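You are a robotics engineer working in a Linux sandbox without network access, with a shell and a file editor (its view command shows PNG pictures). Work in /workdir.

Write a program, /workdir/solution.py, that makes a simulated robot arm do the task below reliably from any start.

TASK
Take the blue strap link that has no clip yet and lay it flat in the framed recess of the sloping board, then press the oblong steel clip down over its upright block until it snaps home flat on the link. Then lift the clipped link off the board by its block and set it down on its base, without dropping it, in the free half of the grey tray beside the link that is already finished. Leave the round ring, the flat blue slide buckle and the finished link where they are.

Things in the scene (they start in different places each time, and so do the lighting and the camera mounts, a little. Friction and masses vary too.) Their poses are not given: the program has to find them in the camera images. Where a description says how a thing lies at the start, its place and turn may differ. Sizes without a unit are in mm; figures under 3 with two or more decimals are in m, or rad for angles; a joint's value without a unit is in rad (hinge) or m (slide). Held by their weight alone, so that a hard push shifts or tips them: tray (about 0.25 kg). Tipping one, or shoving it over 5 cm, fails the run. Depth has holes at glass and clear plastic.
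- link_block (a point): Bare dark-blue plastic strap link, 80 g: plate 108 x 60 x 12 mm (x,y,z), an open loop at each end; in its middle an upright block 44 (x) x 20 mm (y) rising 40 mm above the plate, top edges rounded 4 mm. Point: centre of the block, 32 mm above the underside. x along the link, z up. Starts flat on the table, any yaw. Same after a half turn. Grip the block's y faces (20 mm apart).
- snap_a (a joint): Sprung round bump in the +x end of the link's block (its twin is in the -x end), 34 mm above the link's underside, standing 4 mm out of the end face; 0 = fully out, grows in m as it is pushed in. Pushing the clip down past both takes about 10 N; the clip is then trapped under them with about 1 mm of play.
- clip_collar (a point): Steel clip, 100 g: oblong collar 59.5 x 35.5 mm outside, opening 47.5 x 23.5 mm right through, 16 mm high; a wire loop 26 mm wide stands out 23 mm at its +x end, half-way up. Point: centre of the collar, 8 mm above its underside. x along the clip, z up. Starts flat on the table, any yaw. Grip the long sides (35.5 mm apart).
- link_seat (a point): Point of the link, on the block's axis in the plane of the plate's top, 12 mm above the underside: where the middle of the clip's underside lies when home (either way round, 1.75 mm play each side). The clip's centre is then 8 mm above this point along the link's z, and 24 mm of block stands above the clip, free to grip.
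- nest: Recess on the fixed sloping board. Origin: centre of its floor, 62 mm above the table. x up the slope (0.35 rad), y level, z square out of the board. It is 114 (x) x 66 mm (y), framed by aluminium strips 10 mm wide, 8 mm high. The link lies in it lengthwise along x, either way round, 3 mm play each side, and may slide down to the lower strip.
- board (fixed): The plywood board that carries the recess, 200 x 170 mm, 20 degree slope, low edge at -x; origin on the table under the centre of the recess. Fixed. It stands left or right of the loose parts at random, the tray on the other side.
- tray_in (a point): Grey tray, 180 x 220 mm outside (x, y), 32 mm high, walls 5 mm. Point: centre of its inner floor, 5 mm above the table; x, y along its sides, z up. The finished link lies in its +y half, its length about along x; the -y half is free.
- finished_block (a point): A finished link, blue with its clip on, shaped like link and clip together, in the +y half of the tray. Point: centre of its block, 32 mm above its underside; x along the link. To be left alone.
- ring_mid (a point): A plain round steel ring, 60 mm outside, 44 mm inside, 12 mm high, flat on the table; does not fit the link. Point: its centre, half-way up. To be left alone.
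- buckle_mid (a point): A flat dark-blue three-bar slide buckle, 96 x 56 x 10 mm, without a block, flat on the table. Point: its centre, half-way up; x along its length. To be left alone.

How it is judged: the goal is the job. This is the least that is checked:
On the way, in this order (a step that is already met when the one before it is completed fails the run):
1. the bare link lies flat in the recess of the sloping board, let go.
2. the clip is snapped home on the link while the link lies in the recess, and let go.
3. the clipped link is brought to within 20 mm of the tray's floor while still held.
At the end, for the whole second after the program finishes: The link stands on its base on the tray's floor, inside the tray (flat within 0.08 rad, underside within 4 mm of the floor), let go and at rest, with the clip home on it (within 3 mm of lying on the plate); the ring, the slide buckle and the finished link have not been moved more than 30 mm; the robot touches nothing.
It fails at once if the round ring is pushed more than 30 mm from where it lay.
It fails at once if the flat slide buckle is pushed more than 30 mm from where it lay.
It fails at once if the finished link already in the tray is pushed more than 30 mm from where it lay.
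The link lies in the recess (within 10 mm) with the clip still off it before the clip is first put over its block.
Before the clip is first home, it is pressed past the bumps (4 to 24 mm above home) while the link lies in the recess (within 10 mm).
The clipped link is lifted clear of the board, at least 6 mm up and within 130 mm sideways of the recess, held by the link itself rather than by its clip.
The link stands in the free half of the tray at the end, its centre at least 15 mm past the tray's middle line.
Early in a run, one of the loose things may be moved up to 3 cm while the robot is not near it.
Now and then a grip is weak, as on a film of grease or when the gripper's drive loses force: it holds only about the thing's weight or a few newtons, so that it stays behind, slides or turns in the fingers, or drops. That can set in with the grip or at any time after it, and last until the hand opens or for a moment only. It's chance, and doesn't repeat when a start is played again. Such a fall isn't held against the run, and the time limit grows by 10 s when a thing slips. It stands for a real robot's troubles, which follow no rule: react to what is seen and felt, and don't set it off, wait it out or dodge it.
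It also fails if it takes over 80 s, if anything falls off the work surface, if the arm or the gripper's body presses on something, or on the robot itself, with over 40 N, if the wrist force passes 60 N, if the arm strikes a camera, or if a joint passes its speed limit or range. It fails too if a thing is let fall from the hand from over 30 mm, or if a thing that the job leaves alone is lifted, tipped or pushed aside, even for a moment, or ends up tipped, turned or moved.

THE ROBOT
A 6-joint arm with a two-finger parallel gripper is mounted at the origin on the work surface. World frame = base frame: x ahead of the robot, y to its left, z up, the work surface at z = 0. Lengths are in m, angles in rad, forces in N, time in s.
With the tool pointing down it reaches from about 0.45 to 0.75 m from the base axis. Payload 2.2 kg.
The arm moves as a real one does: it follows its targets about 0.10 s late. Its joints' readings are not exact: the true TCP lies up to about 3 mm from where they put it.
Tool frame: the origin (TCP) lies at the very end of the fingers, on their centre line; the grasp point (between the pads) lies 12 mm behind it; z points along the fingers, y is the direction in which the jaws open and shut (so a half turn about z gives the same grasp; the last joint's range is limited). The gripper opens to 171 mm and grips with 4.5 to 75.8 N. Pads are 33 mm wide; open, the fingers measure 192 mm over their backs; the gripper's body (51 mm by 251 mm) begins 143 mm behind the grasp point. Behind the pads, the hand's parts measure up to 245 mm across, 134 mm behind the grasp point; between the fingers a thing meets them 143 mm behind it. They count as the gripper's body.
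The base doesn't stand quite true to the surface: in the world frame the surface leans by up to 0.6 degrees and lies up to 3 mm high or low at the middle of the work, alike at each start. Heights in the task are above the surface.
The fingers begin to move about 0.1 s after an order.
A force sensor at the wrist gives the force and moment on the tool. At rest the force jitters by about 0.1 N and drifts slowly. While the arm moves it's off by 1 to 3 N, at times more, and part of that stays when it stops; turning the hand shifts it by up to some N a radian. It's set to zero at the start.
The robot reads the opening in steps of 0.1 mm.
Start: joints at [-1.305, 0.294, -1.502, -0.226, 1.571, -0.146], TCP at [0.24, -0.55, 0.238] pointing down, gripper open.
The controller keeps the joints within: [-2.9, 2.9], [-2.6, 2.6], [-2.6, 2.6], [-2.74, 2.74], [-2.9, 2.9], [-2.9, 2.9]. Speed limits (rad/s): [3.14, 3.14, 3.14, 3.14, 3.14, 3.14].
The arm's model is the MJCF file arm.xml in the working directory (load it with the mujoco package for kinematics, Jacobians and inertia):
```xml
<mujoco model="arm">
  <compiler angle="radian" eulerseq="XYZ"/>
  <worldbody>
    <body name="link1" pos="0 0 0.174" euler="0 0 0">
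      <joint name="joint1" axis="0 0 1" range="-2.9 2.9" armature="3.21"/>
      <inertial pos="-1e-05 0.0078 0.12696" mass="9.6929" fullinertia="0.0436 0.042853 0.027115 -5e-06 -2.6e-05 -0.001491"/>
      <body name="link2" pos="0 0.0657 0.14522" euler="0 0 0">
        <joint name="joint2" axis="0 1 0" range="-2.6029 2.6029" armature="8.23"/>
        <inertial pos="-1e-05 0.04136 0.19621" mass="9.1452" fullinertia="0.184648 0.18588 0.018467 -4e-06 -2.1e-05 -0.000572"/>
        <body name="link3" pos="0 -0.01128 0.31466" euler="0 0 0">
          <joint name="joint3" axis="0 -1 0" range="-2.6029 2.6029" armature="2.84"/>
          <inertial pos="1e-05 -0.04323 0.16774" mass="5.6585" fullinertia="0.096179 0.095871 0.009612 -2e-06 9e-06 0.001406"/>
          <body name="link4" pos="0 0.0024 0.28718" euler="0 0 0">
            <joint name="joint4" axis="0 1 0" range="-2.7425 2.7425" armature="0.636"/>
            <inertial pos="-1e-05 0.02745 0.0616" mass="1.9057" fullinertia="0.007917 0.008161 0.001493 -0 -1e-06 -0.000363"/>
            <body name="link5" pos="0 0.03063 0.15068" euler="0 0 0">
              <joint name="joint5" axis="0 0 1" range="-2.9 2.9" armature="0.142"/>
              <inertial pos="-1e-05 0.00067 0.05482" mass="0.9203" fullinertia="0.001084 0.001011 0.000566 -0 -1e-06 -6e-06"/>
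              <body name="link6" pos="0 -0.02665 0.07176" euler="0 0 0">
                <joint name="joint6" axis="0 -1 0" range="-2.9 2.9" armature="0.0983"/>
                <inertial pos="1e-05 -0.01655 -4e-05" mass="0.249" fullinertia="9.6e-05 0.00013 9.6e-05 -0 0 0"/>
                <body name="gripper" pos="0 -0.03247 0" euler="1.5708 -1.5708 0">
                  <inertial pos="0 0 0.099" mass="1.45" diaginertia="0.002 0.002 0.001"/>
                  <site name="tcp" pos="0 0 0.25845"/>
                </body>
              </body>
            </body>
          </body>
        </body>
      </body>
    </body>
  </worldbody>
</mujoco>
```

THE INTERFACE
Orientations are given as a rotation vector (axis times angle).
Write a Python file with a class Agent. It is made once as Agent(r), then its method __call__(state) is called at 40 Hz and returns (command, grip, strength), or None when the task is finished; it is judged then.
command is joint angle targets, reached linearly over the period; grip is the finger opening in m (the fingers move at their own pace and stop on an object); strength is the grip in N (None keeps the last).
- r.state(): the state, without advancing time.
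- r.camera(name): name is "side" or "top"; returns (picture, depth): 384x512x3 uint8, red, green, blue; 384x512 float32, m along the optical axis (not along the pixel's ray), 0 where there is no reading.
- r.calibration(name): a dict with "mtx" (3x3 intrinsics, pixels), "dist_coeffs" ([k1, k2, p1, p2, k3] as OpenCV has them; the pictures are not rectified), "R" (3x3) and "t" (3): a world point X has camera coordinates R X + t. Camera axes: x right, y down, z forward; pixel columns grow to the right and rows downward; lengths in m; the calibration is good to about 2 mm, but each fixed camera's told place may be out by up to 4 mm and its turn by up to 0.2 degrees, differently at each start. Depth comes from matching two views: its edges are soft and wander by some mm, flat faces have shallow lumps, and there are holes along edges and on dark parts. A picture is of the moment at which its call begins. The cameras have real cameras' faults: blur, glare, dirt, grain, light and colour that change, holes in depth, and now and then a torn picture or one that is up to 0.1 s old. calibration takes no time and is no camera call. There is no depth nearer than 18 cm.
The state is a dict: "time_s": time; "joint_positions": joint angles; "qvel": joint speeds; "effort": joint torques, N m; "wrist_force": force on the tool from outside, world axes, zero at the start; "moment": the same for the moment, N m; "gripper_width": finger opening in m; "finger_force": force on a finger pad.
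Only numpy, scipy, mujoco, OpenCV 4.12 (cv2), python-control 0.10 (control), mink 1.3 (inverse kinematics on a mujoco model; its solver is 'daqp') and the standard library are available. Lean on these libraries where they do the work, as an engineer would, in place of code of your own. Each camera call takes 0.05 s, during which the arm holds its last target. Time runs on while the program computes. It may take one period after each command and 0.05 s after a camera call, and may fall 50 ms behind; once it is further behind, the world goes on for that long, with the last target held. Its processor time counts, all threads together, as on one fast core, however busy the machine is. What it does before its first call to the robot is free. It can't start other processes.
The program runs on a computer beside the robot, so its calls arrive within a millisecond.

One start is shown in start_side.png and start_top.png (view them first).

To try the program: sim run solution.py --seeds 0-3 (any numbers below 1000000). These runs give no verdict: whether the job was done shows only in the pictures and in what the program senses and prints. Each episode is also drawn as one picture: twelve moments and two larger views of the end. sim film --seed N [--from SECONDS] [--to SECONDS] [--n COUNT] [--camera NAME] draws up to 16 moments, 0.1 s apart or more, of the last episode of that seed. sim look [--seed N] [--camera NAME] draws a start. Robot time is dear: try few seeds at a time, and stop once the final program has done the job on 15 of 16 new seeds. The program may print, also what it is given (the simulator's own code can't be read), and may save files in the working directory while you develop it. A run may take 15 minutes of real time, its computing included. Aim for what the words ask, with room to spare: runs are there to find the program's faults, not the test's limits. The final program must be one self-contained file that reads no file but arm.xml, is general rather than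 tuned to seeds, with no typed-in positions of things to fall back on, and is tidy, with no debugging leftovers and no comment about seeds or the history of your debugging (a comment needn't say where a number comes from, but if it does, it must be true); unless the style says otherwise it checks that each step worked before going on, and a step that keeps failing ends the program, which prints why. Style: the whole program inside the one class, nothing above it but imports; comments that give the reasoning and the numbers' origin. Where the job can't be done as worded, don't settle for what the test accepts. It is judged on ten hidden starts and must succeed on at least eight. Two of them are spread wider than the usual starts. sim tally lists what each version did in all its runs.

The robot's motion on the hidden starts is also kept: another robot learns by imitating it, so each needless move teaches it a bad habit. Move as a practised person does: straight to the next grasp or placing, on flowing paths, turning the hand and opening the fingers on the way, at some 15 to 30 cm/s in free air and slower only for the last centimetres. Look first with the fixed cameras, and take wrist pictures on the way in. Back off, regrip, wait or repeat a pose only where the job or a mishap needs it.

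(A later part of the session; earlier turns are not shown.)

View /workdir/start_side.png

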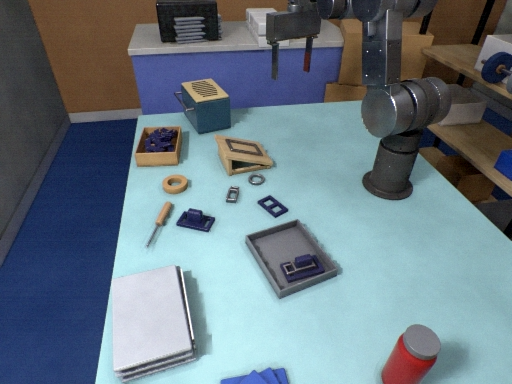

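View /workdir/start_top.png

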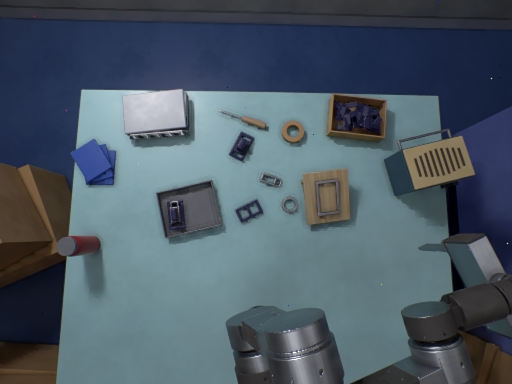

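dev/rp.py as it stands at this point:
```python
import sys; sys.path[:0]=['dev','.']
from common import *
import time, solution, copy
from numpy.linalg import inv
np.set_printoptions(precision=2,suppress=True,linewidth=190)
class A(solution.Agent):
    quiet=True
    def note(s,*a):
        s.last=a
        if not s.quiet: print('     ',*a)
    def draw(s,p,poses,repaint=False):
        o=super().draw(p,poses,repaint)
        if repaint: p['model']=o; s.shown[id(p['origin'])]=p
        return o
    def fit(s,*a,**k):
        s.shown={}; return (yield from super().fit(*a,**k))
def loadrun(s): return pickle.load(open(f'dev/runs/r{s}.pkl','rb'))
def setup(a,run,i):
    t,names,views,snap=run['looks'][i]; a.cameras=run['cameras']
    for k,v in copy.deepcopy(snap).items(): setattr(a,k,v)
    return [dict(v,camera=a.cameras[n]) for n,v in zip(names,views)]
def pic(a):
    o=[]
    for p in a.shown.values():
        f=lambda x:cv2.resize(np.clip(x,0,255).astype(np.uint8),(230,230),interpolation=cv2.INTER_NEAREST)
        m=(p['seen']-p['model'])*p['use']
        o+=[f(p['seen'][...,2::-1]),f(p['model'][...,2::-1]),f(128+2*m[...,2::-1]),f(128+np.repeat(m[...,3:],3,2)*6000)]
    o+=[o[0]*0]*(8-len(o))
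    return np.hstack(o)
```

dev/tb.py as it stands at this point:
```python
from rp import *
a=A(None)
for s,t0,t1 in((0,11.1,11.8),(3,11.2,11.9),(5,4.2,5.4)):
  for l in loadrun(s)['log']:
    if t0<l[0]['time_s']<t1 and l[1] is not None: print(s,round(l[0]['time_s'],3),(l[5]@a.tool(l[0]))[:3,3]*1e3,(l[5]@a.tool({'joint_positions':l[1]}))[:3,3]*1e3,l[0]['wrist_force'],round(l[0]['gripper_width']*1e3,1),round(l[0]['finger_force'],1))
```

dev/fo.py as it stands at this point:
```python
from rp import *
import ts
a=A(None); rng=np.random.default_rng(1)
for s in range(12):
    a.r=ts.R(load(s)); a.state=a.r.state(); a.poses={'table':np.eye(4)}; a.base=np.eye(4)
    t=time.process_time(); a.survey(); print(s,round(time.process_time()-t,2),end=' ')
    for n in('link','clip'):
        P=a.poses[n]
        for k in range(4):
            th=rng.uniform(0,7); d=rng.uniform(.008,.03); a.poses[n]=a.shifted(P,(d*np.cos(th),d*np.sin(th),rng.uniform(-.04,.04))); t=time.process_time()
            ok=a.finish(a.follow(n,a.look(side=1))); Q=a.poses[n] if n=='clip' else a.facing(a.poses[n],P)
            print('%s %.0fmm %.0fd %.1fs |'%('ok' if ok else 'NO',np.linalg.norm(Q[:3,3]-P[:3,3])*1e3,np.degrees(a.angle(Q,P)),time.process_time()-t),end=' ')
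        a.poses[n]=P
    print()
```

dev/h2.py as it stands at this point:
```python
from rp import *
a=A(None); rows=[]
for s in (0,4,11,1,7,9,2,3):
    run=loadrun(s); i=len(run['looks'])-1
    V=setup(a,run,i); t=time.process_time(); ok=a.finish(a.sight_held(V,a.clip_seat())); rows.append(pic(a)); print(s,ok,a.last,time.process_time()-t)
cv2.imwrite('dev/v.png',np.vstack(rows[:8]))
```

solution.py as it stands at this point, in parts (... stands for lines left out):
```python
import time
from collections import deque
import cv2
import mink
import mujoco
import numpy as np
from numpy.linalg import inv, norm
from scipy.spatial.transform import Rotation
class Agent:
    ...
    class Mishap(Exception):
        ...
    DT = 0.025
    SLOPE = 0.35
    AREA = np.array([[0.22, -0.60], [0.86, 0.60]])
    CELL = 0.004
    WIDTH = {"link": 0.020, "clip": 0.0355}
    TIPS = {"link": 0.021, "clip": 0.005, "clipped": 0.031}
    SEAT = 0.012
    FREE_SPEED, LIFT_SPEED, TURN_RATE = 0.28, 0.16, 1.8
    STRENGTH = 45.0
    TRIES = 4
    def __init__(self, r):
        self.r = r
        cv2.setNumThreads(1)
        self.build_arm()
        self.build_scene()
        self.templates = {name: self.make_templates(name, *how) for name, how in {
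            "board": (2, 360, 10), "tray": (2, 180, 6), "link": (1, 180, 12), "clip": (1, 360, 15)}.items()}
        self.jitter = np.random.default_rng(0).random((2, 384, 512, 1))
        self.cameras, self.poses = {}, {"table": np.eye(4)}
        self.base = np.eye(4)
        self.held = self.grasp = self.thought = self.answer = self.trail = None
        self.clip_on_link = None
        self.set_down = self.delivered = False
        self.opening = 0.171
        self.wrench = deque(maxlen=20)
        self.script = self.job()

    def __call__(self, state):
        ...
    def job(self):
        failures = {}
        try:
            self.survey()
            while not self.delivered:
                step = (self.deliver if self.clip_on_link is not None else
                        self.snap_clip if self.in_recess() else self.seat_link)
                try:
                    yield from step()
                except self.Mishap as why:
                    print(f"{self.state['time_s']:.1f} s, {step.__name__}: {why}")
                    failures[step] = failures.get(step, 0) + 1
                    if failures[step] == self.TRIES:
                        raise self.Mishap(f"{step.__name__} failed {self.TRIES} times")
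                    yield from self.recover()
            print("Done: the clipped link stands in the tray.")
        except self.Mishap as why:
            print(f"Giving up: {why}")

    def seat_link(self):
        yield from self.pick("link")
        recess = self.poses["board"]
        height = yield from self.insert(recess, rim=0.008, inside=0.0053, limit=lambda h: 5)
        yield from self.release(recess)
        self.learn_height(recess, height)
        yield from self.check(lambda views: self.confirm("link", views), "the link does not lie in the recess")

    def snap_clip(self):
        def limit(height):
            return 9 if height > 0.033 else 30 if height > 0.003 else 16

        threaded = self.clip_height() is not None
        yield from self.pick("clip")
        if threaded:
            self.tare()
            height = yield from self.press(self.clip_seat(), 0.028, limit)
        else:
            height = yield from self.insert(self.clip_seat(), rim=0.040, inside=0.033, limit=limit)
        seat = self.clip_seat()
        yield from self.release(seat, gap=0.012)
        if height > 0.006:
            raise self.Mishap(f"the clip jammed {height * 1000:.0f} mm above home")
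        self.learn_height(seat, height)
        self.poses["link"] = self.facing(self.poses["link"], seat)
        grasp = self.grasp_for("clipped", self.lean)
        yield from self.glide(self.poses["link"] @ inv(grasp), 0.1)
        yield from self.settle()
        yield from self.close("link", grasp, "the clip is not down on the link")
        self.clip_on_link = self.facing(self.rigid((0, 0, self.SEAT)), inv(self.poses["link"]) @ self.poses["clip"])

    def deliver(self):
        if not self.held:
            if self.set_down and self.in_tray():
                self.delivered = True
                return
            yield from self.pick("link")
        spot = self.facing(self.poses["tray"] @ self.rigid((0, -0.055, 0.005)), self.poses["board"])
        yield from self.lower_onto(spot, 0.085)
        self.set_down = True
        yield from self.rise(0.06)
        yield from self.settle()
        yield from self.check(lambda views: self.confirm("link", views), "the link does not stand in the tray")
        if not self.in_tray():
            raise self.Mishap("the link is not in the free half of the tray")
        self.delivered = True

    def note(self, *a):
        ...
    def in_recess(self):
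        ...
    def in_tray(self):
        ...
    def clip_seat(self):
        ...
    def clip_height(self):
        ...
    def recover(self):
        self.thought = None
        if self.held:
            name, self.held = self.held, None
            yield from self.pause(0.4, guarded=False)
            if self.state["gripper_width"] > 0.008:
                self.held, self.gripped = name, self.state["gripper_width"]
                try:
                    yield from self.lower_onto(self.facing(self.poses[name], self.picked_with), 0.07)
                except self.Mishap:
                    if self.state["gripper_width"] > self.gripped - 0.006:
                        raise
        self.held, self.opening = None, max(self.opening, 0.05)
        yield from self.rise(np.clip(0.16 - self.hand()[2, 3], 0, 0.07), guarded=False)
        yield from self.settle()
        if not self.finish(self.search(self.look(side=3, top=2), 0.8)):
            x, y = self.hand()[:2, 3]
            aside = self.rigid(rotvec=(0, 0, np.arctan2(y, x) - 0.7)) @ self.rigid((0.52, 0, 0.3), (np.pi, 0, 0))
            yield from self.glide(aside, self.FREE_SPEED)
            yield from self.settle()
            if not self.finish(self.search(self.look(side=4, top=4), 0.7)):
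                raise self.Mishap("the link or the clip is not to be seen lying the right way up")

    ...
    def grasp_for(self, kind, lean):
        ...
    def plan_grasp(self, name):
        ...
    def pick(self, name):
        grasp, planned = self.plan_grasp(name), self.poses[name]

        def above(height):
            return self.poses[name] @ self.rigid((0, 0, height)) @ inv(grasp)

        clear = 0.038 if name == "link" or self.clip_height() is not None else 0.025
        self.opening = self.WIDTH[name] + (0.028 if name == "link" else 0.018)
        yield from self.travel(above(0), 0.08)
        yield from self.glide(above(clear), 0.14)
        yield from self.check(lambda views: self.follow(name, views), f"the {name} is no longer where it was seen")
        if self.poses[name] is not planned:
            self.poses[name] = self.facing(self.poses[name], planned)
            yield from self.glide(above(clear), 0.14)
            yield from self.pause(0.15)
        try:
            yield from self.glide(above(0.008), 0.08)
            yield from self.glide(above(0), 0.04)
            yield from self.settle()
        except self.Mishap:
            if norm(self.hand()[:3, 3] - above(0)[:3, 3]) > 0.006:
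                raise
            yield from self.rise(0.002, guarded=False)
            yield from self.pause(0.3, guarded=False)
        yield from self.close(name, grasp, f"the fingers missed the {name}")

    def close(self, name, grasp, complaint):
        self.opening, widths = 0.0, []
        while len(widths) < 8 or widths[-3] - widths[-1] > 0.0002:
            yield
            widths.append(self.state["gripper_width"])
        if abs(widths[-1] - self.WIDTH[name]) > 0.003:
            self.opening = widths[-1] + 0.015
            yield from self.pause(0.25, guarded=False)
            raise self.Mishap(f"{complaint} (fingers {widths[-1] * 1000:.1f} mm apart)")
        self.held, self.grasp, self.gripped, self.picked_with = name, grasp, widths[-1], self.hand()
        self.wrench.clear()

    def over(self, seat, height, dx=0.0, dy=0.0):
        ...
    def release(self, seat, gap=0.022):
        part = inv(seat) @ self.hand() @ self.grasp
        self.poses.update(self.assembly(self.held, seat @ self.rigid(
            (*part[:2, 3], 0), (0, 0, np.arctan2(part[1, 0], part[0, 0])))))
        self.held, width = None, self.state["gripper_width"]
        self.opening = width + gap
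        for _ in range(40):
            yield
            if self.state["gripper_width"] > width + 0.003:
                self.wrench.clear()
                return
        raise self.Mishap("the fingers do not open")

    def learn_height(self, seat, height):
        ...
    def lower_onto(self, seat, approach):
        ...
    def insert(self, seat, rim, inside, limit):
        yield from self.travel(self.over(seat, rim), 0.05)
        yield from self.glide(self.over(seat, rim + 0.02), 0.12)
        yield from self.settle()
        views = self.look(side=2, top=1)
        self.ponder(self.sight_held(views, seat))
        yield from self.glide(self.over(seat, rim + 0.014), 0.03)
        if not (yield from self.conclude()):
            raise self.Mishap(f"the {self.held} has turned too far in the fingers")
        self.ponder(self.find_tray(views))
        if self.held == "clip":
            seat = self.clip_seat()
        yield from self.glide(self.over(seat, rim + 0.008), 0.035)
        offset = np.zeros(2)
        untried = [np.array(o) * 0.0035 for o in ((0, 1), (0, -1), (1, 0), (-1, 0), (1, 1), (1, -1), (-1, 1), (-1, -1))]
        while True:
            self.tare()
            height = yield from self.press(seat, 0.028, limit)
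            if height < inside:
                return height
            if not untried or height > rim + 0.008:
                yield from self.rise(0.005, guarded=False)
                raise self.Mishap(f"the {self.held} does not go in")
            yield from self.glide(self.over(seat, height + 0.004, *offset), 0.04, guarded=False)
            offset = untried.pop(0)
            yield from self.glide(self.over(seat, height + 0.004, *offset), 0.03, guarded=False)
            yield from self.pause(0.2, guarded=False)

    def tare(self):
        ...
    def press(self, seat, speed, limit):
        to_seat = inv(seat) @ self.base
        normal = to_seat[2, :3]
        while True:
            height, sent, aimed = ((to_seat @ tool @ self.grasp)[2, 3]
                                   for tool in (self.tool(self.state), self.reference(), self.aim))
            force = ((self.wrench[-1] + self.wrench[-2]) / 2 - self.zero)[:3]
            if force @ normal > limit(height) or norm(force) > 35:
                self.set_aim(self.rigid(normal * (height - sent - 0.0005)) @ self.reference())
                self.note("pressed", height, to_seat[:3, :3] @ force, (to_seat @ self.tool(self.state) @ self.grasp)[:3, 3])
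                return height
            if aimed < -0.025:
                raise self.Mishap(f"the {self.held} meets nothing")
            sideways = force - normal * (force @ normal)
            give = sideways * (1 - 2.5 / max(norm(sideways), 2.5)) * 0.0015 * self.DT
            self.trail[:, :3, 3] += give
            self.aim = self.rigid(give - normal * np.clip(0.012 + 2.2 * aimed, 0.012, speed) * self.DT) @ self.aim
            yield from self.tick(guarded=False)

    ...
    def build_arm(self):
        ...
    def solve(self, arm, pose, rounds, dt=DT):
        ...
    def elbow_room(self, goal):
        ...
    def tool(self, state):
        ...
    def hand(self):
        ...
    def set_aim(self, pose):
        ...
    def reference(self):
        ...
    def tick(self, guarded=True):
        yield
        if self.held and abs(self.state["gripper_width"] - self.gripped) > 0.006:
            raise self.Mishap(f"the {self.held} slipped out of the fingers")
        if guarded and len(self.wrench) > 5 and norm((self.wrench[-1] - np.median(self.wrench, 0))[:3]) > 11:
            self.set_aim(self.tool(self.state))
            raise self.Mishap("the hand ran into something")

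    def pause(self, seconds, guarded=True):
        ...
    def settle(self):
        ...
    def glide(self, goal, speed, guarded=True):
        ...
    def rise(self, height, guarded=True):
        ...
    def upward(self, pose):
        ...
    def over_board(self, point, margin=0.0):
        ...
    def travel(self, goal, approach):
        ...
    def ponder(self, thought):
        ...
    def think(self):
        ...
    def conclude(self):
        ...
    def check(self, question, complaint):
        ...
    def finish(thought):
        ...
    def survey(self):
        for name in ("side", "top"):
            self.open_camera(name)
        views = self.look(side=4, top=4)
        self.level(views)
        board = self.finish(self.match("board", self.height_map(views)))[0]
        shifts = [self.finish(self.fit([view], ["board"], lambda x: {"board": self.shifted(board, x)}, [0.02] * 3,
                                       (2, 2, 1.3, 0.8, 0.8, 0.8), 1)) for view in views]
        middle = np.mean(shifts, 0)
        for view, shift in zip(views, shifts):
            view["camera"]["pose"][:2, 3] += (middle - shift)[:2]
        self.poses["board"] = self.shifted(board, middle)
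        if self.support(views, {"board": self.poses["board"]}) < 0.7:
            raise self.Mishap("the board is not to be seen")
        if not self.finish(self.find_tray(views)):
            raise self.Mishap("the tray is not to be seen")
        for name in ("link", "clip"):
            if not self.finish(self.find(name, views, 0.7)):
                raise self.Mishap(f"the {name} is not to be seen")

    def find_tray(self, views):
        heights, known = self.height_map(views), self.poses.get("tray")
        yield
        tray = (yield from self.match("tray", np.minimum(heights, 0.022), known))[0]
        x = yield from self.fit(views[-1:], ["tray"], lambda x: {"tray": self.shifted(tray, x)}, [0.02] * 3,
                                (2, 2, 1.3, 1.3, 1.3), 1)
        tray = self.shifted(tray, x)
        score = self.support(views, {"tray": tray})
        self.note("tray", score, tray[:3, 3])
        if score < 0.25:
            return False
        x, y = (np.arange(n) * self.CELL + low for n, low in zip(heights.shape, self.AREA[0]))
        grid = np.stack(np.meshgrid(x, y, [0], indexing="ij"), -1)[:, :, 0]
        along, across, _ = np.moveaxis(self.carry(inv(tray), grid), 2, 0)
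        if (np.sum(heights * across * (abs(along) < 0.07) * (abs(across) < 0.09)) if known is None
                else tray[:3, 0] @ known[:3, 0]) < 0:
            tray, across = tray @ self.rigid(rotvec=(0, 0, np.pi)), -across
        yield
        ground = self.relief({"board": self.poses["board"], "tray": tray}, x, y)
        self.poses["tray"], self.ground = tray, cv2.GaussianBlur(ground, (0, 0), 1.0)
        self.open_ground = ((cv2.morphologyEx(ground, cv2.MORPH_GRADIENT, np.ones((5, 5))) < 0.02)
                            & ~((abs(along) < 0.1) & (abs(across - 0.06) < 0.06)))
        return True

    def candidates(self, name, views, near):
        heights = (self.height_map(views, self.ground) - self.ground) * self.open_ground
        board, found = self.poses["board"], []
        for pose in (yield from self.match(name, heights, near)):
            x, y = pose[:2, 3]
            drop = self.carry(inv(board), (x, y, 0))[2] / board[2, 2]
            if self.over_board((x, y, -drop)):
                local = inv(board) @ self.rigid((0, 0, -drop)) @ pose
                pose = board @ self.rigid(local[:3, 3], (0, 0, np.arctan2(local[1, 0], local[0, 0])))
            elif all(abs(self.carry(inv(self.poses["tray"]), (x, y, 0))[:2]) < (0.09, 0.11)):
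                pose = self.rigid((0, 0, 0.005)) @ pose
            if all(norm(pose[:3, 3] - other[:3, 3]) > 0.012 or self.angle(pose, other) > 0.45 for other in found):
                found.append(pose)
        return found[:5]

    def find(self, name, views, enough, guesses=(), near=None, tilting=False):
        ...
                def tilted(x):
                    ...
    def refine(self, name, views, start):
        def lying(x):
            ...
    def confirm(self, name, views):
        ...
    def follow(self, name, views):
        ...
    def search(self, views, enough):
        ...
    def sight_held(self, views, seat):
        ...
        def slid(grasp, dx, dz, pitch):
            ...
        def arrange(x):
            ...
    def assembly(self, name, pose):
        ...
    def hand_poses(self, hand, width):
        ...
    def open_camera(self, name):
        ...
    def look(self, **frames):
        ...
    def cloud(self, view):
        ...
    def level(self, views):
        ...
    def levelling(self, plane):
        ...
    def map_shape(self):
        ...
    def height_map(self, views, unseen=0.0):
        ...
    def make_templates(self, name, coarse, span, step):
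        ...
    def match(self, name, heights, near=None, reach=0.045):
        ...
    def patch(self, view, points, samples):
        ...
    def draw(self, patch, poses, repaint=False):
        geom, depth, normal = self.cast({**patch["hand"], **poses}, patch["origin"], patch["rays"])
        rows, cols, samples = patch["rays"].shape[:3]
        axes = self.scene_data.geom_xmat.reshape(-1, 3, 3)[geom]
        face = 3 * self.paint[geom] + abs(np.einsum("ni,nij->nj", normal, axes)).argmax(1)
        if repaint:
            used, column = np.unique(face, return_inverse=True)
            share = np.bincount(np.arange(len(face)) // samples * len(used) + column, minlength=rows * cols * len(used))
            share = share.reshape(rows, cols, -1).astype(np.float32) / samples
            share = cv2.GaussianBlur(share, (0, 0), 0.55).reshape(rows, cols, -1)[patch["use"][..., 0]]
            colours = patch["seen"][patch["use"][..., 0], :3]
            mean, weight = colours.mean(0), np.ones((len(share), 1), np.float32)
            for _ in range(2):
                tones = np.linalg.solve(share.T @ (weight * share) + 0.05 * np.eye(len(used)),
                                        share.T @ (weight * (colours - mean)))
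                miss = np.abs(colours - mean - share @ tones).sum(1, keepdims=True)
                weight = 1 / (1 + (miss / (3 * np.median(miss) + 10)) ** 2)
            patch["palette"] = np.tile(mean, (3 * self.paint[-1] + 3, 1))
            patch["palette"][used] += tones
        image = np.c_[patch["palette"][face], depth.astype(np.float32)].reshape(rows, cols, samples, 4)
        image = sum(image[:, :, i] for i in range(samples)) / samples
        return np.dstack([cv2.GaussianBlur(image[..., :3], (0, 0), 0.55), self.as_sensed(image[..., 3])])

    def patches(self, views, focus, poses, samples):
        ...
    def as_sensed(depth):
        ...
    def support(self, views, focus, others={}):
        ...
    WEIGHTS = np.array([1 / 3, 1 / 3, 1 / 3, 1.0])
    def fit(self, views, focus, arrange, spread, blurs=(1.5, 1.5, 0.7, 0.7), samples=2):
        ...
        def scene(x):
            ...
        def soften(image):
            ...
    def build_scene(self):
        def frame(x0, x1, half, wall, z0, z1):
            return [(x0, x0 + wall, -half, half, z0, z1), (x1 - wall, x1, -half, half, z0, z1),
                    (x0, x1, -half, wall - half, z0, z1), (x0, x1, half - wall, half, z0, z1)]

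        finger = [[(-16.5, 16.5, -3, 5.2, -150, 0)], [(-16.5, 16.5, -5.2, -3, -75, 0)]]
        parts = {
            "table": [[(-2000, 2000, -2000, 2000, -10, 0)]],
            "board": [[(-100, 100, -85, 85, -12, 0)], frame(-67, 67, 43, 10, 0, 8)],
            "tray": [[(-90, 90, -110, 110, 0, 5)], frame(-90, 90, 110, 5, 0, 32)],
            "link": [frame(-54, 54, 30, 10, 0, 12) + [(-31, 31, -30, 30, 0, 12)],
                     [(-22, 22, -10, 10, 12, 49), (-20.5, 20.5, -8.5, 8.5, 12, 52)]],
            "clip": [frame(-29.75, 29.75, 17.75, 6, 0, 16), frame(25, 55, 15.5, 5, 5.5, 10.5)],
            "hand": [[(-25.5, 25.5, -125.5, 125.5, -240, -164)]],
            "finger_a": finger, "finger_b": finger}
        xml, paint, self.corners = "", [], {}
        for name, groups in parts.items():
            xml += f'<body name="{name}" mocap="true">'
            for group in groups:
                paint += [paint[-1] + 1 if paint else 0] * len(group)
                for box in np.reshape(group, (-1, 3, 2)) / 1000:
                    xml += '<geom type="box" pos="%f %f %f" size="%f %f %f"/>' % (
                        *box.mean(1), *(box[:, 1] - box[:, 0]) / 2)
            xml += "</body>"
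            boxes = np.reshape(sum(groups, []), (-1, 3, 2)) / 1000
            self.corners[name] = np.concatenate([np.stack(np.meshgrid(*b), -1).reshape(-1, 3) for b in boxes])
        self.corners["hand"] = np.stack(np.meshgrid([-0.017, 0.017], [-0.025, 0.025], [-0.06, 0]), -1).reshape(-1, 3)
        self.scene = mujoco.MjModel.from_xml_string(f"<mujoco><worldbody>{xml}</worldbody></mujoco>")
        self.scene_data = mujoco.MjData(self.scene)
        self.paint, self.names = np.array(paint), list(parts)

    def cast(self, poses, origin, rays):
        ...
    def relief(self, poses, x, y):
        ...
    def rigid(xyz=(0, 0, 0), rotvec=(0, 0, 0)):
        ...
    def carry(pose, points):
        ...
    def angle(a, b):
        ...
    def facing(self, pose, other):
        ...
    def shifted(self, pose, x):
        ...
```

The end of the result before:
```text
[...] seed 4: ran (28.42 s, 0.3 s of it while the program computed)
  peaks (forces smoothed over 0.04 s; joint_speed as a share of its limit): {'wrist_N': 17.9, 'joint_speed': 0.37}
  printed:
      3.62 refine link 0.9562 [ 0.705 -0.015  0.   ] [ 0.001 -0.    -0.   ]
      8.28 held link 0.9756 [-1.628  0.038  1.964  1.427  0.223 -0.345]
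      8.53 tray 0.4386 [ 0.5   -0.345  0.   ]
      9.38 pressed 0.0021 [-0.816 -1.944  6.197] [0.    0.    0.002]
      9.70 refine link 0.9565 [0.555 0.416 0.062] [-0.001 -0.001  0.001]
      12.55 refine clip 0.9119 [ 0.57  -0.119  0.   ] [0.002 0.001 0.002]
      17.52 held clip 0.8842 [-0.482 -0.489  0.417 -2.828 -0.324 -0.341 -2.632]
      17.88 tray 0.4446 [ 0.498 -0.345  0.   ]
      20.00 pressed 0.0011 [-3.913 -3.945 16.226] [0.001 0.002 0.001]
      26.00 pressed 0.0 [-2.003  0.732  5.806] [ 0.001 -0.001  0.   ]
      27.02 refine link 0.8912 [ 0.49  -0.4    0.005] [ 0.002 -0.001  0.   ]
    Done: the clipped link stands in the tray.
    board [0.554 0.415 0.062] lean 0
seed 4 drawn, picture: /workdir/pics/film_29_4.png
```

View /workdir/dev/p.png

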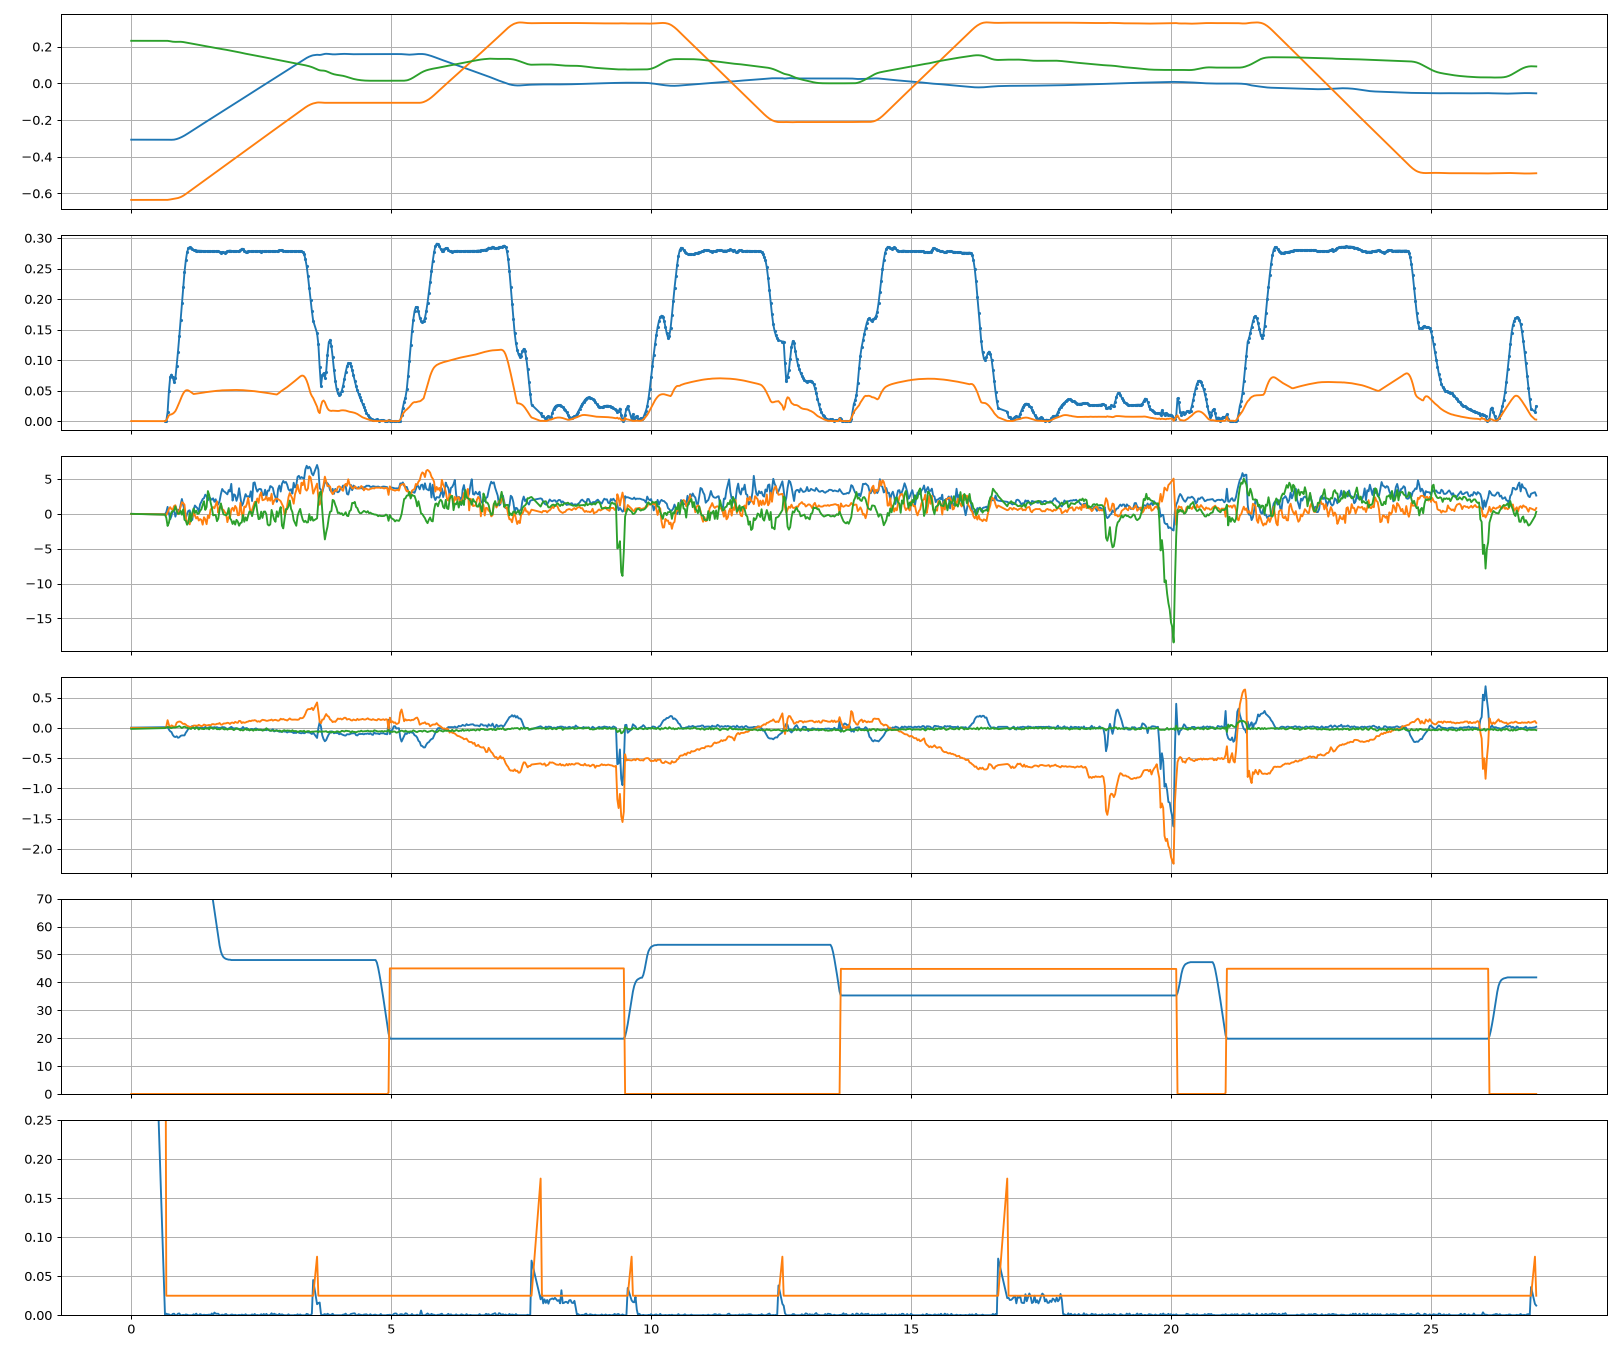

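```bash
cd /workdir; cat > dev/tb.py <<'E'
from rp import *
a=A(None); s,t0,t1=map(float,sys.argv[1:4])
for l in loadrun(int(s))['log'][::int(sys.argv[4])]:
    if t0<l[0]['time_s']<t1 and l[1] is not None: print(round(l[0]['time_s'],3),(l[5]@a.tool(l[0]))[:3,3]*1e3,l[0]['wrist_force'],round(l[0]['gripper_width']*1e3,1),round(l[0]['finger_force'],1),l[4])
E
python dev/tb.py 3 17.8 18.9 1
```

```text
17.817 [677.8   40.26   5.43] [-0.21  0.35  0.12] 50.8 0.0 None
17.842 [677.81  40.26   5.43] [-0.21  0.31  0.04] 48.4 0.0 None
17.867 [677.78  40.25   5.4 ] [-0.38  0.38 -0.08] 45.6 0.0 None
17.892 [677.74  40.26   5.35] [-0.36  0.23 -0.1 ] 42.8 0.0 None
17.917 [677.72  40.26   5.33] [-0.25  0.3  -0.17] 39.8 0.0 None
17.942 [677.72  40.26   5.33] [-0.27  0.25 -0.13] 36.7 0.0 None
17.967 [677.72  40.27   5.33] [-0.26  0.28 -0.17] 35.4 44.5 None
17.992 [677.72  40.27   5.33] [-0.32  0.3  -0.15] 35.4 44.4 None
18.017 [677.72  40.26   5.33] [-0.54  0.16  0.07] 35.4 44.4 clip
18.042 [677.73  40.26   5.33] [-0.58  0.19  0.27] 35.4 44.4 clip
18.067 [677.74  40.27   5.33] [-0.56  0.15  0.5 ] 35.4 44.4 clip
18.092 [677.74  40.26   5.33] [-0.43  0.33  0.36] 35.4 44.4 clip
18.117 [677.74  40.26   5.33] [-0.57  0.23  0.33] 35.4 44.4 clip
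18.142 [677.74  40.23   5.32] [-0.38 -0.07  0.44] 35.3 33.7 clip
18.167 [677.69  40.24   5.32] [ 0.5  -0.07  0.06] 35.4 16.0 clip
18.192 [677.39  40.25   5.34] [ 0.94 -0.28 -0.75] 35.4 11.9 clip
18.217 [676.78  40.24   5.42] [ 0.41 -0.23 -1.49] 35.4 10.7 clip
18.242 [676.11  40.28   5.76] [ 0.39  0.35 -2.56] 35.4 10.4 clip
18.267 [675.57  40.31   6.61] [-0.16  0.91 -3.23] 35.4 10.2 clip
18.292 [675.26  40.32   8.1 ] [-0.27  0.98 -2.69] 35.4 10.2 clip
18.317 [675.24  40.32  10.25] [ 0.13  1.1  -1.65] 35.4 10.2 clip
18.342 [675.35  40.3   12.93] [-0.05  1.31 -1.42] 35.3 10.2 clip
18.367 [675.48  40.28  16.01] [-0.98  0.67 -1.79] 34.8 9.3 clip
18.392 [675.71  40.25  19.48] [-1.23  0.04 -0.75] 29.0 0.0 None
18.417 [676.03  40.22  23.35] [-1.52  0.86 -0.82] 22.6 0.0 None
18.442 [676.44  40.18  27.54] [-0.6   1.51 -0.28] 16.3 0.0 None
18.467 [676.91  40.13  31.95] [-0.68  1.19 -0.47] 10.2 0.0 None
18.492 [677.37  40.06  36.42] [0.72 0.92 1.16] 6.0 0.0 None
18.517 [677.73  39.93  40.79] [1.52 0.19 1.61] 3.6 0.0 None
18.542 [677.97  39.67  44.92] [0.84 1.16 1.02] 2.0 0.0 None
18.567 [678.08  39.3   48.73] [0.45 0.87 0.96] 1.3 0.0 None
18.592 [678.2   38.83  52.23] [0.54 1.06 0.99] 0.8 0.0 None
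18.617 [678.26  38.3   55.37] [0.6  0.65 0.84] 0.5 0.0 None
18.642 [678.16  37.74  58.02] [-0.22  0.38  1.62] 0.5 0.0 None
18.667 [677.89  37.2   60.1 ] [-0.61  0.66  1.8 ] 0.5 0.0 None
18.692 [677.41  36.71  61.57] [-0.57  0.51  0.97] 0.5 0.0 None
18.717 [676.74  36.27  62.47] [-0.32  0.29  0.58] 0.5 0.0 None
18.742 [675.99  35.86  62.91] [-0.43  0.54  0.33] 0.5 0.0 None
18.767 [675.22  35.48  62.97] [-0.7   0.32  0.54] 0.5 0.0 None
18.792 [674.5   35.15  62.77] [-0.51  0.26  0.37] 0.5 0.0 None
18.817 [673.87  34.9   62.38] [-0.56 -0.05  0.09] 0.5 0.0 None
18.842 [673.34  34.75  61.89] [-0.93  0.01 -0.08] 0.5 0.0 None
18.867 [672.91  34.71  61.38] [-0.51  0.23 -0.23] 0.5 0.0 None
18.892 [672.55  34.73  61.  ] [-0.18  0.29 -0.82] 0.5 0.0 None
```

```bash
cd /workdir; cp solution.py dev/v2.py; cat > solution.py <<'E'
import time
from collections import deque

import cv2
import mink
import mujoco
import numpy as np
from numpy.linalg import inv, norm
from scipy.spatial.transform import Rotation


class Agent:
    """Lays the link in the sloping recess, snaps the clip onto it and stands it in the tray.

    The cameras and the arm are each out by some mm, more than the parts' play. So a box model of
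    the parts and of the hand is fitted to the pictures: hand, part and seat are then measured in
    the same picture, and the errors cancel. The last millimetres are done by feel.

    Poses are 4x4 matrices in the scene frame, which is the world frame levelled to the table. A
    part's origin is the middle of its underside; the board's is the middle of the recess floor.
    Steps that take time are generators that yield once per control period.
    """

    class Mishap(Exception):
        """A step did not go as planned, and the scene has to be looked at again."""

    DT = 0.025                               # control period, 40 Hz
    SEAT = 0.012                             # top of the link's plate, where the clip lies when home
    WIDTH = {"link": 0.020, "clip": 0.0355}  # across the faces that are gripped
    # Height of the fingertips above a part's underside. Bare link: 9 mm clear of the plate, as the
    # hand has not yet been sighted then. Clip: 5 mm, so that it gets home before the tips meet the
    # plate. Clipped link: 4 mm above the clip, whose top is at 12 + 16 mm.
    TIPS = {"link": 0.021, "clip": 0.005, "clipped": 0.032}
    STRENGTH = 45.0                          # holds the clip against the push that seats it
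    FREE_SPEED, LIFT_SPEED = 0.28, 0.16      # m/s, both within the 15 to 30 cm/s asked for
    TURN_RATE = 1.8                          # rad/s, well under the joints' 3.14
    AREA = np.array([[0.22, -0.60], [0.86, 0.60]])  # searched: the arm's reach and half a board more
    CELL = 0.004                             # of the height map: about a pixel of either camera
    TRIES = 4                                # of each step

    def __init__(self, r):
        self.r = r
        cv2.setNumThreads(1)
        self.build_arm()
        self.build_scene()
        # Map cells per template cell, and the turns to try in degrees. Link and tray are the same
        # after a half turn.
        self.templates = {name: self.make_templates(name, *how) for name, how in {
            "board": (2, 360, 10), "tray": (2, 180, 6), "link": (1, 180, 12), "clip": (1, 360, 15)}.items()}
        self.jitter = np.random.default_rng(0).random((2, 384, 512, 1))
        self.cameras = {}
        self.poses = {"table": np.eye(4)}    # where each thing last lay
        self.base = np.eye(4)                # the arm's base, as it must be for the hand to be where it is seen
        self.held = self.grasp = None        # the part in the hand, and its pose in the tool frame
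        self.clip_on_link = None             # the clip's pose on the link, once it is home
        self.set_down = self.delivered = False
        self.thought = self.answer = None    # the fit under way, and the result of the last one
        self.forces = deque(maxlen=20)       # wrist force over the last half second
        self.opening = 0.171
        self.script = self.job()

    def __call__(self, state):
        self.state = state
        self.forces.append(state["wrist_force"])
        if next(self.script, "finished") == "finished":
            return None
        self.trail = np.concatenate([self.trail[1:], self.aim[None]])
        command = self.solve(self.arm, self.reference(), 2, self.DT)
        self.think()
        return command, self.opening, self.STRENGTH

    # ------------------------------------------------------------------ the job

    def job(self):
        """Takes whichever step the state of the parts calls for, so a mishap can also lead back a step."""
        failures = {}
        try:
            self.survey()
            self.state = self.r.state()
            self.arm.update(self.state["joint_positions"])
            self.set_aim(self.tool(self.state))
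            while not self.delivered:
                step = (self.deliver if self.clip_on_link is not None else
                        self.snap_clip if self.in_recess() else self.seat_link)
                try:
                    yield from step()
                except self.Mishap as why:
                    print(f"{self.state['time_s']:.1f} s, {step.__name__}: {why}")
                    failures[step] = failures.get(step, 0) + 1
                    if failures[step] == self.TRIES:
                        raise self.Mishap(f"{step.__name__} failed {self.TRIES} times")
                    yield from self.recover()
            print("Done: the clipped link stands in the tray.")
        except self.Mishap as why:
            print(f"Giving up: {why}")

    def seat_link(self):
        yield from self.pick("link")
        recess = self.poses["board"]
        # The strips are 8 mm high. In trials the floor was felt between -1 and 3.5 mm.
        height = yield from self.insert(recess, rim=0.008, inside=0.0053, limit=lambda height: 5)
        yield from self.release(recess)
        self.learn_height(recess, height)
        yield from self.check(self.confirm_link, "the link does not lie in the recess", self.rise(0.025))

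    def snap_clip(self):
        def limit(height):
            # Gently at the block's top (40 mm above home, rounded over 4 mm), where the clip may
            # catch; three times the bumps' 10 N below that; and clearly more than 10 N at home.
            return 9 if height > 0.033 else 30 if height > 0.003 else 16

        threaded = self.clip_height() is not None
        yield from self.pick("clip")
        if threaded:
            height = yield from self.press(self.clip_seat(), 0.028, limit)
        else:
            height = yield from self.insert(self.clip_seat(), rim=0.040, inside=0.033, limit=limit)
        seat = self.clip_seat()
        yield from self.release(seat, gap=0.012)
        if height > 0.006:
            raise self.Mishap(f"the clip jammed {height * 1000:.0f} mm above home")
        self.learn_height(seat, height)
        # The next grasp is also the test: if the clip slid up the fingers instead of down the
        # block, they now close on its 35.5 mm instead of the block's 20.
        link = self.poses["link"] = self.facing(self.poses["link"], seat)
        grasp = self.grasp_for("clipped", self.lean)
        yield from self.glide(link @ inv(grasp), 0.1)
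        yield from self.settle()
        yield from self.close("link", grasp, "the clip is not down on the link")
        self.mark_clipped()

    def deliver(self):
        if not self.held:
            if self.set_down and self.in_tray():
                self.delivered = True
                return
            yield from self.pick("link")
        # The middle of the free half, come at from above the finished link (57 mm tall).
        yield from self.lower_onto(self.facing(self.poses["tray"] @ self.rigid((0, -0.055, 0.005)), self.hand()), 0.085)
        self.set_down = True
        yield from self.rise(0.06)
        yield from self.settle()
        yield from self.check(self.confirm_link, "the link does not stand in the tray")
        if not self.in_tray():
            raise self.Mishap("the link is not in the free half of the tray")
        self.delivered = True

    def recover(self):
        """Empties the hand safely and finds link and clip again."""
        self.thought = None
        if self.held:
            name, self.held = self.held, None
            yield from self.pause(0.4, guarded=False)   # time for empty fingers to shut
            if self.state["gripper_width"] > 0.008:
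                yield from self.put_back(name)
        self.opening = max(self.opening, 0.05)
        here = self.base @ self.aim
        clear = 0.14 if self.over_board(here[:3, 3]) else 0.08  # over 25 mm above a link's block
        yield from self.rise(np.clip(clear - here[2, 3], 0, 0.07), guarded=False)
        yield from self.settle()
        if self.finish(self.search(self.look(side=3, top=2), 0.8)):
            return
        # The arm may be hiding the part: swing it aside, away from the side camera.
        aside = self.rigid(rotvec=(0, 0, np.arctan2(here[1, 3], here[0, 3]) - 0.7))
        yield from self.glide(aside @ self.rigid((0.52, 0, 0.3), (np.pi, 0, 0)), self.FREE_SPEED)
        yield from self.settle()
        if not self.finish(self.search(self.look(side=4, top=4), 0.7)):
            raise self.Mishap("the link or the clip is not to be seen lying the right way up")

    def put_back(self, name):
        """Sets a badly held part down where it came from, which is known to be free."""
        self.held, self.gripped, self.lifting = name, self.state["gripper_width"], False
        place = self.poses["board"] if name == "link" and self.in_recess() else self.poses[name]
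        try:
            yield from self.lower_onto(self.facing(place, self.picked_at), 0.055)
        except self.Mishap:
            self.held = None
            yield from self.pause(0.4, guarded=False)
            if self.state["gripper_width"] > 0.008:     # still in the hand: it must not be let fall
                raise

    def in_recess(self):
        # The 3 mm of play and the 4 mm or so of error in a sighting; flat within 0.09 rad.
        link = inv(self.poses["board"]) @ self.poses["link"]
        return all(abs(link[:3, 3]) < (0.007, 0.006, 0.004)) and abs(link[1, 0]) < 0.12 and link[2, 2] > 0.996

    def in_tray(self):
        # At least 25 mm past the middle line, where 15 are asked for; flat within 0.08 rad.
        link = inv(self.poses["tray"]) @ self.poses["link"]
        return all(abs(link[:3, 3] - (0, -0.055, 0.005)) < (0.04, 0.03, 0.004)) and link[2, 2] > 0.997

    def clip_seat(self):
        return self.facing(self.poses["link"], self.poses["board"]) @ self.rigid((0, 0, self.SEAT))

    def clip_height(self):
        """How far above home the clip is, or None if it is not over the block."""
        x, y, z = self.carry(inv(self.clip_seat()), self.poses["clip"][:3, 3])
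        return z if abs(x) < 0.008 and abs(y) < 0.006 and z < 0.036 else None

    def mark_clipped(self):
        self.clip_on_link = self.facing(self.rigid((0, 0, self.SEAT)), inv(self.poses["link"]) @ self.poses["clip"])

    # ------------------------------------------------------------------ handling

    def grasp_for(self, kind, lean):
        """A part's pose in the tool frame. Leaning lowers a corner of the 33 mm wide fingertips."""
        tips = self.rigid((0, 0, self.TIPS[kind] + 0.0165 * np.sin(lean)), (0, lean, 0))
        return inv(tips @ np.diag([1.0, -1, -1, 1]))

    def plan_grasp(self, name):
        """Chooses between a grasp and its half turn, and how far the hand leans against the part.

        Square to a near board the elbow would fold past its limit. The flat pads grip as well when
        leaning, so the least lean is taken that leaves the elbow 0.1 rad, and then the least turning.
        """
        kind = name if self.clip_on_link is None else "clipped"
        options = []
        for lean in (0, 0.05, 0.1, 0.15, 0.2):
            grasp = self.grasp_for(kind, lean)
            at_recess = self.poses["board"] @ self.rigid((0, 0, 0.04)) @ inv(grasp)
            room = min(self.elbow_room(at_recess), 0.1)
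            for turn in (0, np.pi):
                goal = self.poses[name] @ self.rigid(rotvec=(0, 0, turn)) @ inv(grasp)
                if abs(self.roll(goal)) < 2.4:          # the last joint's range is 2.9
                    turning = self.angle(goal, self.hand()) + self.angle(goal, at_recess)
                    options.append((-min(room, self.elbow_room(goal)), lean, turning, turn))
            if min(options)[0] == -0.1:
                break
        _, self.lean, _, turn = min(options)
        return self.grasp_for(kind, self.lean) @ self.rigid(rotvec=(0, 0, turn))

    def pick(self, name):
        grasp, planned = self.plan_grasp(name), self.poses[name]

        def above(height):
            return self.poses[name] @ self.rigid((0, 0, height)) @ inv(grasp)

        # From this height down the fingers are beside the part. They pass the block with 14 mm to
        # spare and the clip with 9, since other things may lie close to it.
        clear = 0.038 if name == "link" else 0.025
        self.opening = self.WIDTH[name] + (0.028 if name == "link" else 0.018)
        yield from self.travel(above(0), 0.08)
        yield from self.glide(above(clear + 0.012), 0.14)
        # A last picture on the way in, since the part may have been moved while the arm was far off.
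        yield from self.check(lambda views: self.follow(name, views), f"the {name} is no longer where it was seen",
                              self.glide(above(clear), 0.08))
        if self.poses[name] is not planned:
            self.poses[name] = self.facing(self.poses[name], planned)
            yield from self.glide(above(clear), 0.14)
            yield from self.pause(0.15)
        try:
            yield from self.glide(above(0.008), 0.08)
            yield from self.glide(above(0), 0.04)
            yield from self.settle()
        except self.Mishap:
            # Fingertips that meet the ground just short of the goal only need easing off it.
            if norm(self.hand()[:3, 3] - above(0)[:3, 3]) > 0.006:
                raise
            yield from self.rise(0.003, guarded=False)
            yield from self.pause(0.4, guarded=False)
        yield from self.close(name, grasp, f"the fingers missed the {name}")

    def close(self, name, grasp, complaint):
        self.opening, widths = 0.0, []
        while len(widths) < 8 or widths[-3] - widths[-1] > 0.0002:  # 8 periods outlast the fingers' delay
            yield
            widths.append(self.state["gripper_width"])
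        if abs(widths[-1] - self.WIDTH[name]) > 0.003:
            self.opening = widths[-1] + 0.015
            yield from self.pause(0.25, guarded=False)
            raise self.Mishap(f"{complaint} (fingers {widths[-1] * 1000:.1f} mm apart)")
        self.held, self.grasp, self.gripped = name, grasp, widths[-1]
        self.picked_at, self.lifting = self.hand(), True

    def release(self, seat, gap=0.022):
        """Lets go, and books the part as lying on its seat, under where the hand had it."""
        part = inv(seat) @ self.hand() @ self.grasp
        lying = seat @ self.rigid((*part[:2, 3], 0), (0, 0, np.arctan2(part[1, 0], part[0, 0])))
        self.poses.update(self.assembly(self.held, lying))
        self.held, width = None, self.state["gripper_width"]
        self.opening = width + gap
        for _ in range(40):
            yield
            if self.state["gripper_width"] > width + 0.003:
                self.forces.clear()
                return
        raise self.Mishap("the fingers do not open")

    def over(self, seat, height, dx=0.0, dy=0.0):
        """The hand's pose that has the held part above its seat, the hand facing along the seat's x."""
        return seat @ self.rigid((dx, dy, height)) @ self.facing(np.eye(4), self.grasp) @ inv(self.grasp)

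    def learn_height(self, seat, height):
        """A part that bears early shows that the hand is lower than thought.

        One that bears late may just have slid in the fingers, so that teaches nothing.
        """
        self.base = self.rigid(-seat[:3, 2] * np.clip(height, 0, 0.004)) @ self.base

    def lower_onto(self, seat, approach):
        """Sets the held part down on open ground, where no sighting is needed unless it has slipped."""
        yield from self.travel(self.over(seat, 0), approach)
        yield from self.glide(self.over(seat, 0.035), self.LIFT_SPEED)
        height = yield from self.press(seat, 0.08, lambda height: 5)
        if height > 0.008:
            # It has slid or turned in the fingers: see how it hangs, and bring it down level.
            yield from self.rise(0.008, guarded=False)
            yield from self.pause(0.5, guarded=False)
            self.ponder(self.sight_held(self.look(side=2, top=1), seat))
            if (yield from self.conclude()):
                yield from self.glide(self.over(seat, 0.015), 0.08)
            yield from self.press(seat, 0.04, lambda height: 12)
        yield from self.release(seat)

    def insert(self, seat, rim, inside, limit):
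        """Lowers the held part past a rim to its seat, and returns the height at which it bears.

        If that is not below `inside` it has caught on the rim, and the places around are tried in
        steps of 3.5 mm, about as far as either part can be out and still go in.
        """
        yield from self.travel(self.over(seat, rim), 0.055)
        yield from self.glide(self.over(seat, rim + 0.02), 0.12)
        yield from self.settle()                        # a stale picture does no harm once the hand is still
        views = self.look(side=2, top=1)
        self.ponder(self.sight_held(views, seat))
        for _ in self.glide(self.over(seat, rim + 0.009), 0.02):
            yield
            if not self.thought:
                break
        if not (yield from self.conclude()):
            raise self.Mishap(f"the {self.held} has turned too far in the fingers")
        self.ponder(self.find_tray(views))              # it too may have been moved
        if self.held == "clip":
            seat = self.clip_seat()
        yield from self.glide(self.over(seat, rim + 0.006), 0.035)
        last = (0, 0)
        for offset in 0.0035 * np.array([(1, 0), (-1, 0), (0, 1), (0, -1), (1, 1), (1, -1), (-1, 1), (-1, -1), (0, 0)]):
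            height = yield from self.press(seat, 0.028, limit)
            if height < inside:
                return height
            yield from self.glide(self.over(seat, height + 0.004, *last), 0.04, guarded=False)
            yield from self.glide(self.over(seat, height + 0.004, *offset), 0.03, guarded=False)
            yield from self.pause(0.25, guarded=False)
            if height > rim + 0.008:
                break
            last = offset
        raise self.Mishap(f"the {self.held} does not go in")

    def press(self, seat, speed, limit):
        """Lowers the held part square to its seat until the push passes limit(height); returns that height.

        In contact the arm was measured at about 6 N/mm, and it runs on for 0.1 s after a stop. So the
        speed tapers to 12 mm/s at the seat, which overshoots by some 7 N.
        """
        to_seat = inv(seat) @ self.base
        normal, zero = to_seat[2, :3], np.median(self.forces, 0)    # the sensor's zero wanders by some N
        while True:
            height, sent, aimed = ((to_seat @ tool @ self.grasp)[2, 3]
                                   for tool in (self.tool(self.state), self.reference(), self.aim))
            force = (self.forces[-1] + self.forces[-2]) / 2 - zero
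            if force @ normal > limit(height) or norm(force) > 35:  # 60 N at the wrist is too much
                self.set_aim(self.rigid(normal * (height - sent - 0.0005)) @ self.reference())
                return height
            if aimed < -0.025:
                raise self.Mishap(f"the {self.held} meets nothing")
            # Giving way sideways, by 1.5 mm/s per N above the sensor's noise, lets the block's rounded
            # edges centre the clip. It shifts the whole trail, so that the smoothing does not delay it.
            sideways = force - normal * (force @ normal)
            give = sideways * (1 - 2.5 / max(norm(sideways), 2.5)) * 0.0015 * self.DT
            self.trail[:, :3, 3] += give
            self.aim = self.rigid(give - normal * np.clip(0.012 + 2.2 * aimed, 0.012, speed) * self.DT) @ self.aim
            yield from self.tick(guarded=False)

    # ------------------------------------------------------------------ moving
    # The steps move an aim along straight legs. The arm is sent a weighted mean of the aim's trail
    # over the last 0.4 s, which rounds the corners and eases every start, stop and change of plan.
    # Aim and trail are kept in the arm's own frame, so a new estimate of `base` causes no jump.

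    def build_arm(self):
        model = mujoco.MjModel.from_xml_path("arm.xml")
        model.jnt_range[:] *= 0.99                      # room for the joints' overshoot
        self.arm, self.spare = mink.Configuration(model), mink.Configuration(model)
        self.task = mink.FrameTask("tcp", "site", position_cost=1.0, orientation_cost=0.2)
        self.limits = [mink.ConfigurationLimit(model),
                       mink.VelocityLimit(model, {f"joint{i}": 2.6 for i in range(1, 7)})]
        kernel = np.convolve(np.ones(12), np.ones(5))
        self.kernel = kernel / kernel.sum()

    def solve(self, arm, pose, rounds, period):
        self.task.set_target(mink.SE3.from_matrix(pose))
        for _ in range(rounds):
            speed = mink.solve_ik(arm, [self.task], period / rounds, "daqp", 1e-6, limits=self.limits)
            arm.integrate_inplace(speed, period / rounds)
        return arm.q

    @staticmethod
    def roll(pose):
        """Roughly the last joint's angle for a hand that points down."""
        return np.angle(complex(*pose[:2, 3]) / complex(*pose[:2, 0]))

    def elbow_room(self, goal):
        """How far the elbow is from its limit with the hand at a goal, solved from an elbow-up guess."""
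        self.spare.update(np.array([np.arctan2(goal[1, 3], goal[0, 3]), 0.5, -2.0, -1.0, np.pi / 2, self.roll(goal)]))
        return 2.6 + self.solve(self.spare, inv(self.base) @ goal, 6, 1.0)[2]

    def tool(self, state):
        self.spare.update(state["joint_positions"])
        return self.spare.get_transform_frame_to_world("tcp", "site").as_matrix()

    def hand(self):
        return self.base @ self.tool(self.state)

    def set_aim(self, pose):
        """Stops the arm at a pose at once, without easing."""
        self.aim, self.trail = pose, np.repeat(pose[None], len(self.kernel), 0)

    def reference(self):
        pose = np.tensordot(self.kernel, self.trail, 1)
        pose[:3, :3] = Rotation.from_matrix(pose[:3, :3]).as_matrix()
        return pose

    def tick(self, guarded=True):
        """Lets a period pass and minds the grip; when guarded, also that the hand is in free air."""
        yield
        if self.held and abs(self.state["gripper_width"] - self.gripped) > 0.006:
            raise self.Mishap(f"the {self.held} slipped out of the fingers")
        if not guarded:
            return
        if norm(self.forces[-1] - np.median(self.forces, 0)) > 11:  # moving alone gave up to about 6 N
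            self.set_aim(self.tool(self.state))
            raise self.Mishap("the hand ran into something")
        # A grip that fails on lifting is better taken again than carried. Further on, the way ahead
        # is as safe as the way back.
        if self.held and self.lifting:
            self.lifting = norm(self.hand()[:3, 3] - self.picked_at[:3, 3]) < 0.04
            if self.state["finger_force"] < 0.5 * self.STRENGTH:
                raise self.Mishap(f"the grip on the {self.held} has gone weak")

    def pause(self, seconds, guarded=True):
        for _ in range(round(seconds / self.DT)):
            yield from self.tick(guarded)

    def settle(self):
        while (self.trail != self.aim).any():
            yield from self.tick()

    def between(self, start, goal, share):
        """A pose on the straight way, bowed outwards where that would cut too close to the base."""
        turn = Rotation.from_matrix(goal[:3, :3] @ start[:3, :3].T).as_rotvec()
        pose = self.rigid(rotvec=share * turn) @ start
        pose[:3, 3] = start[:3, 3] + share * (goal[:3, 3] - start[:3, 3])
        # At 0.52 m the elbow has room even with the hand tilted for the board.
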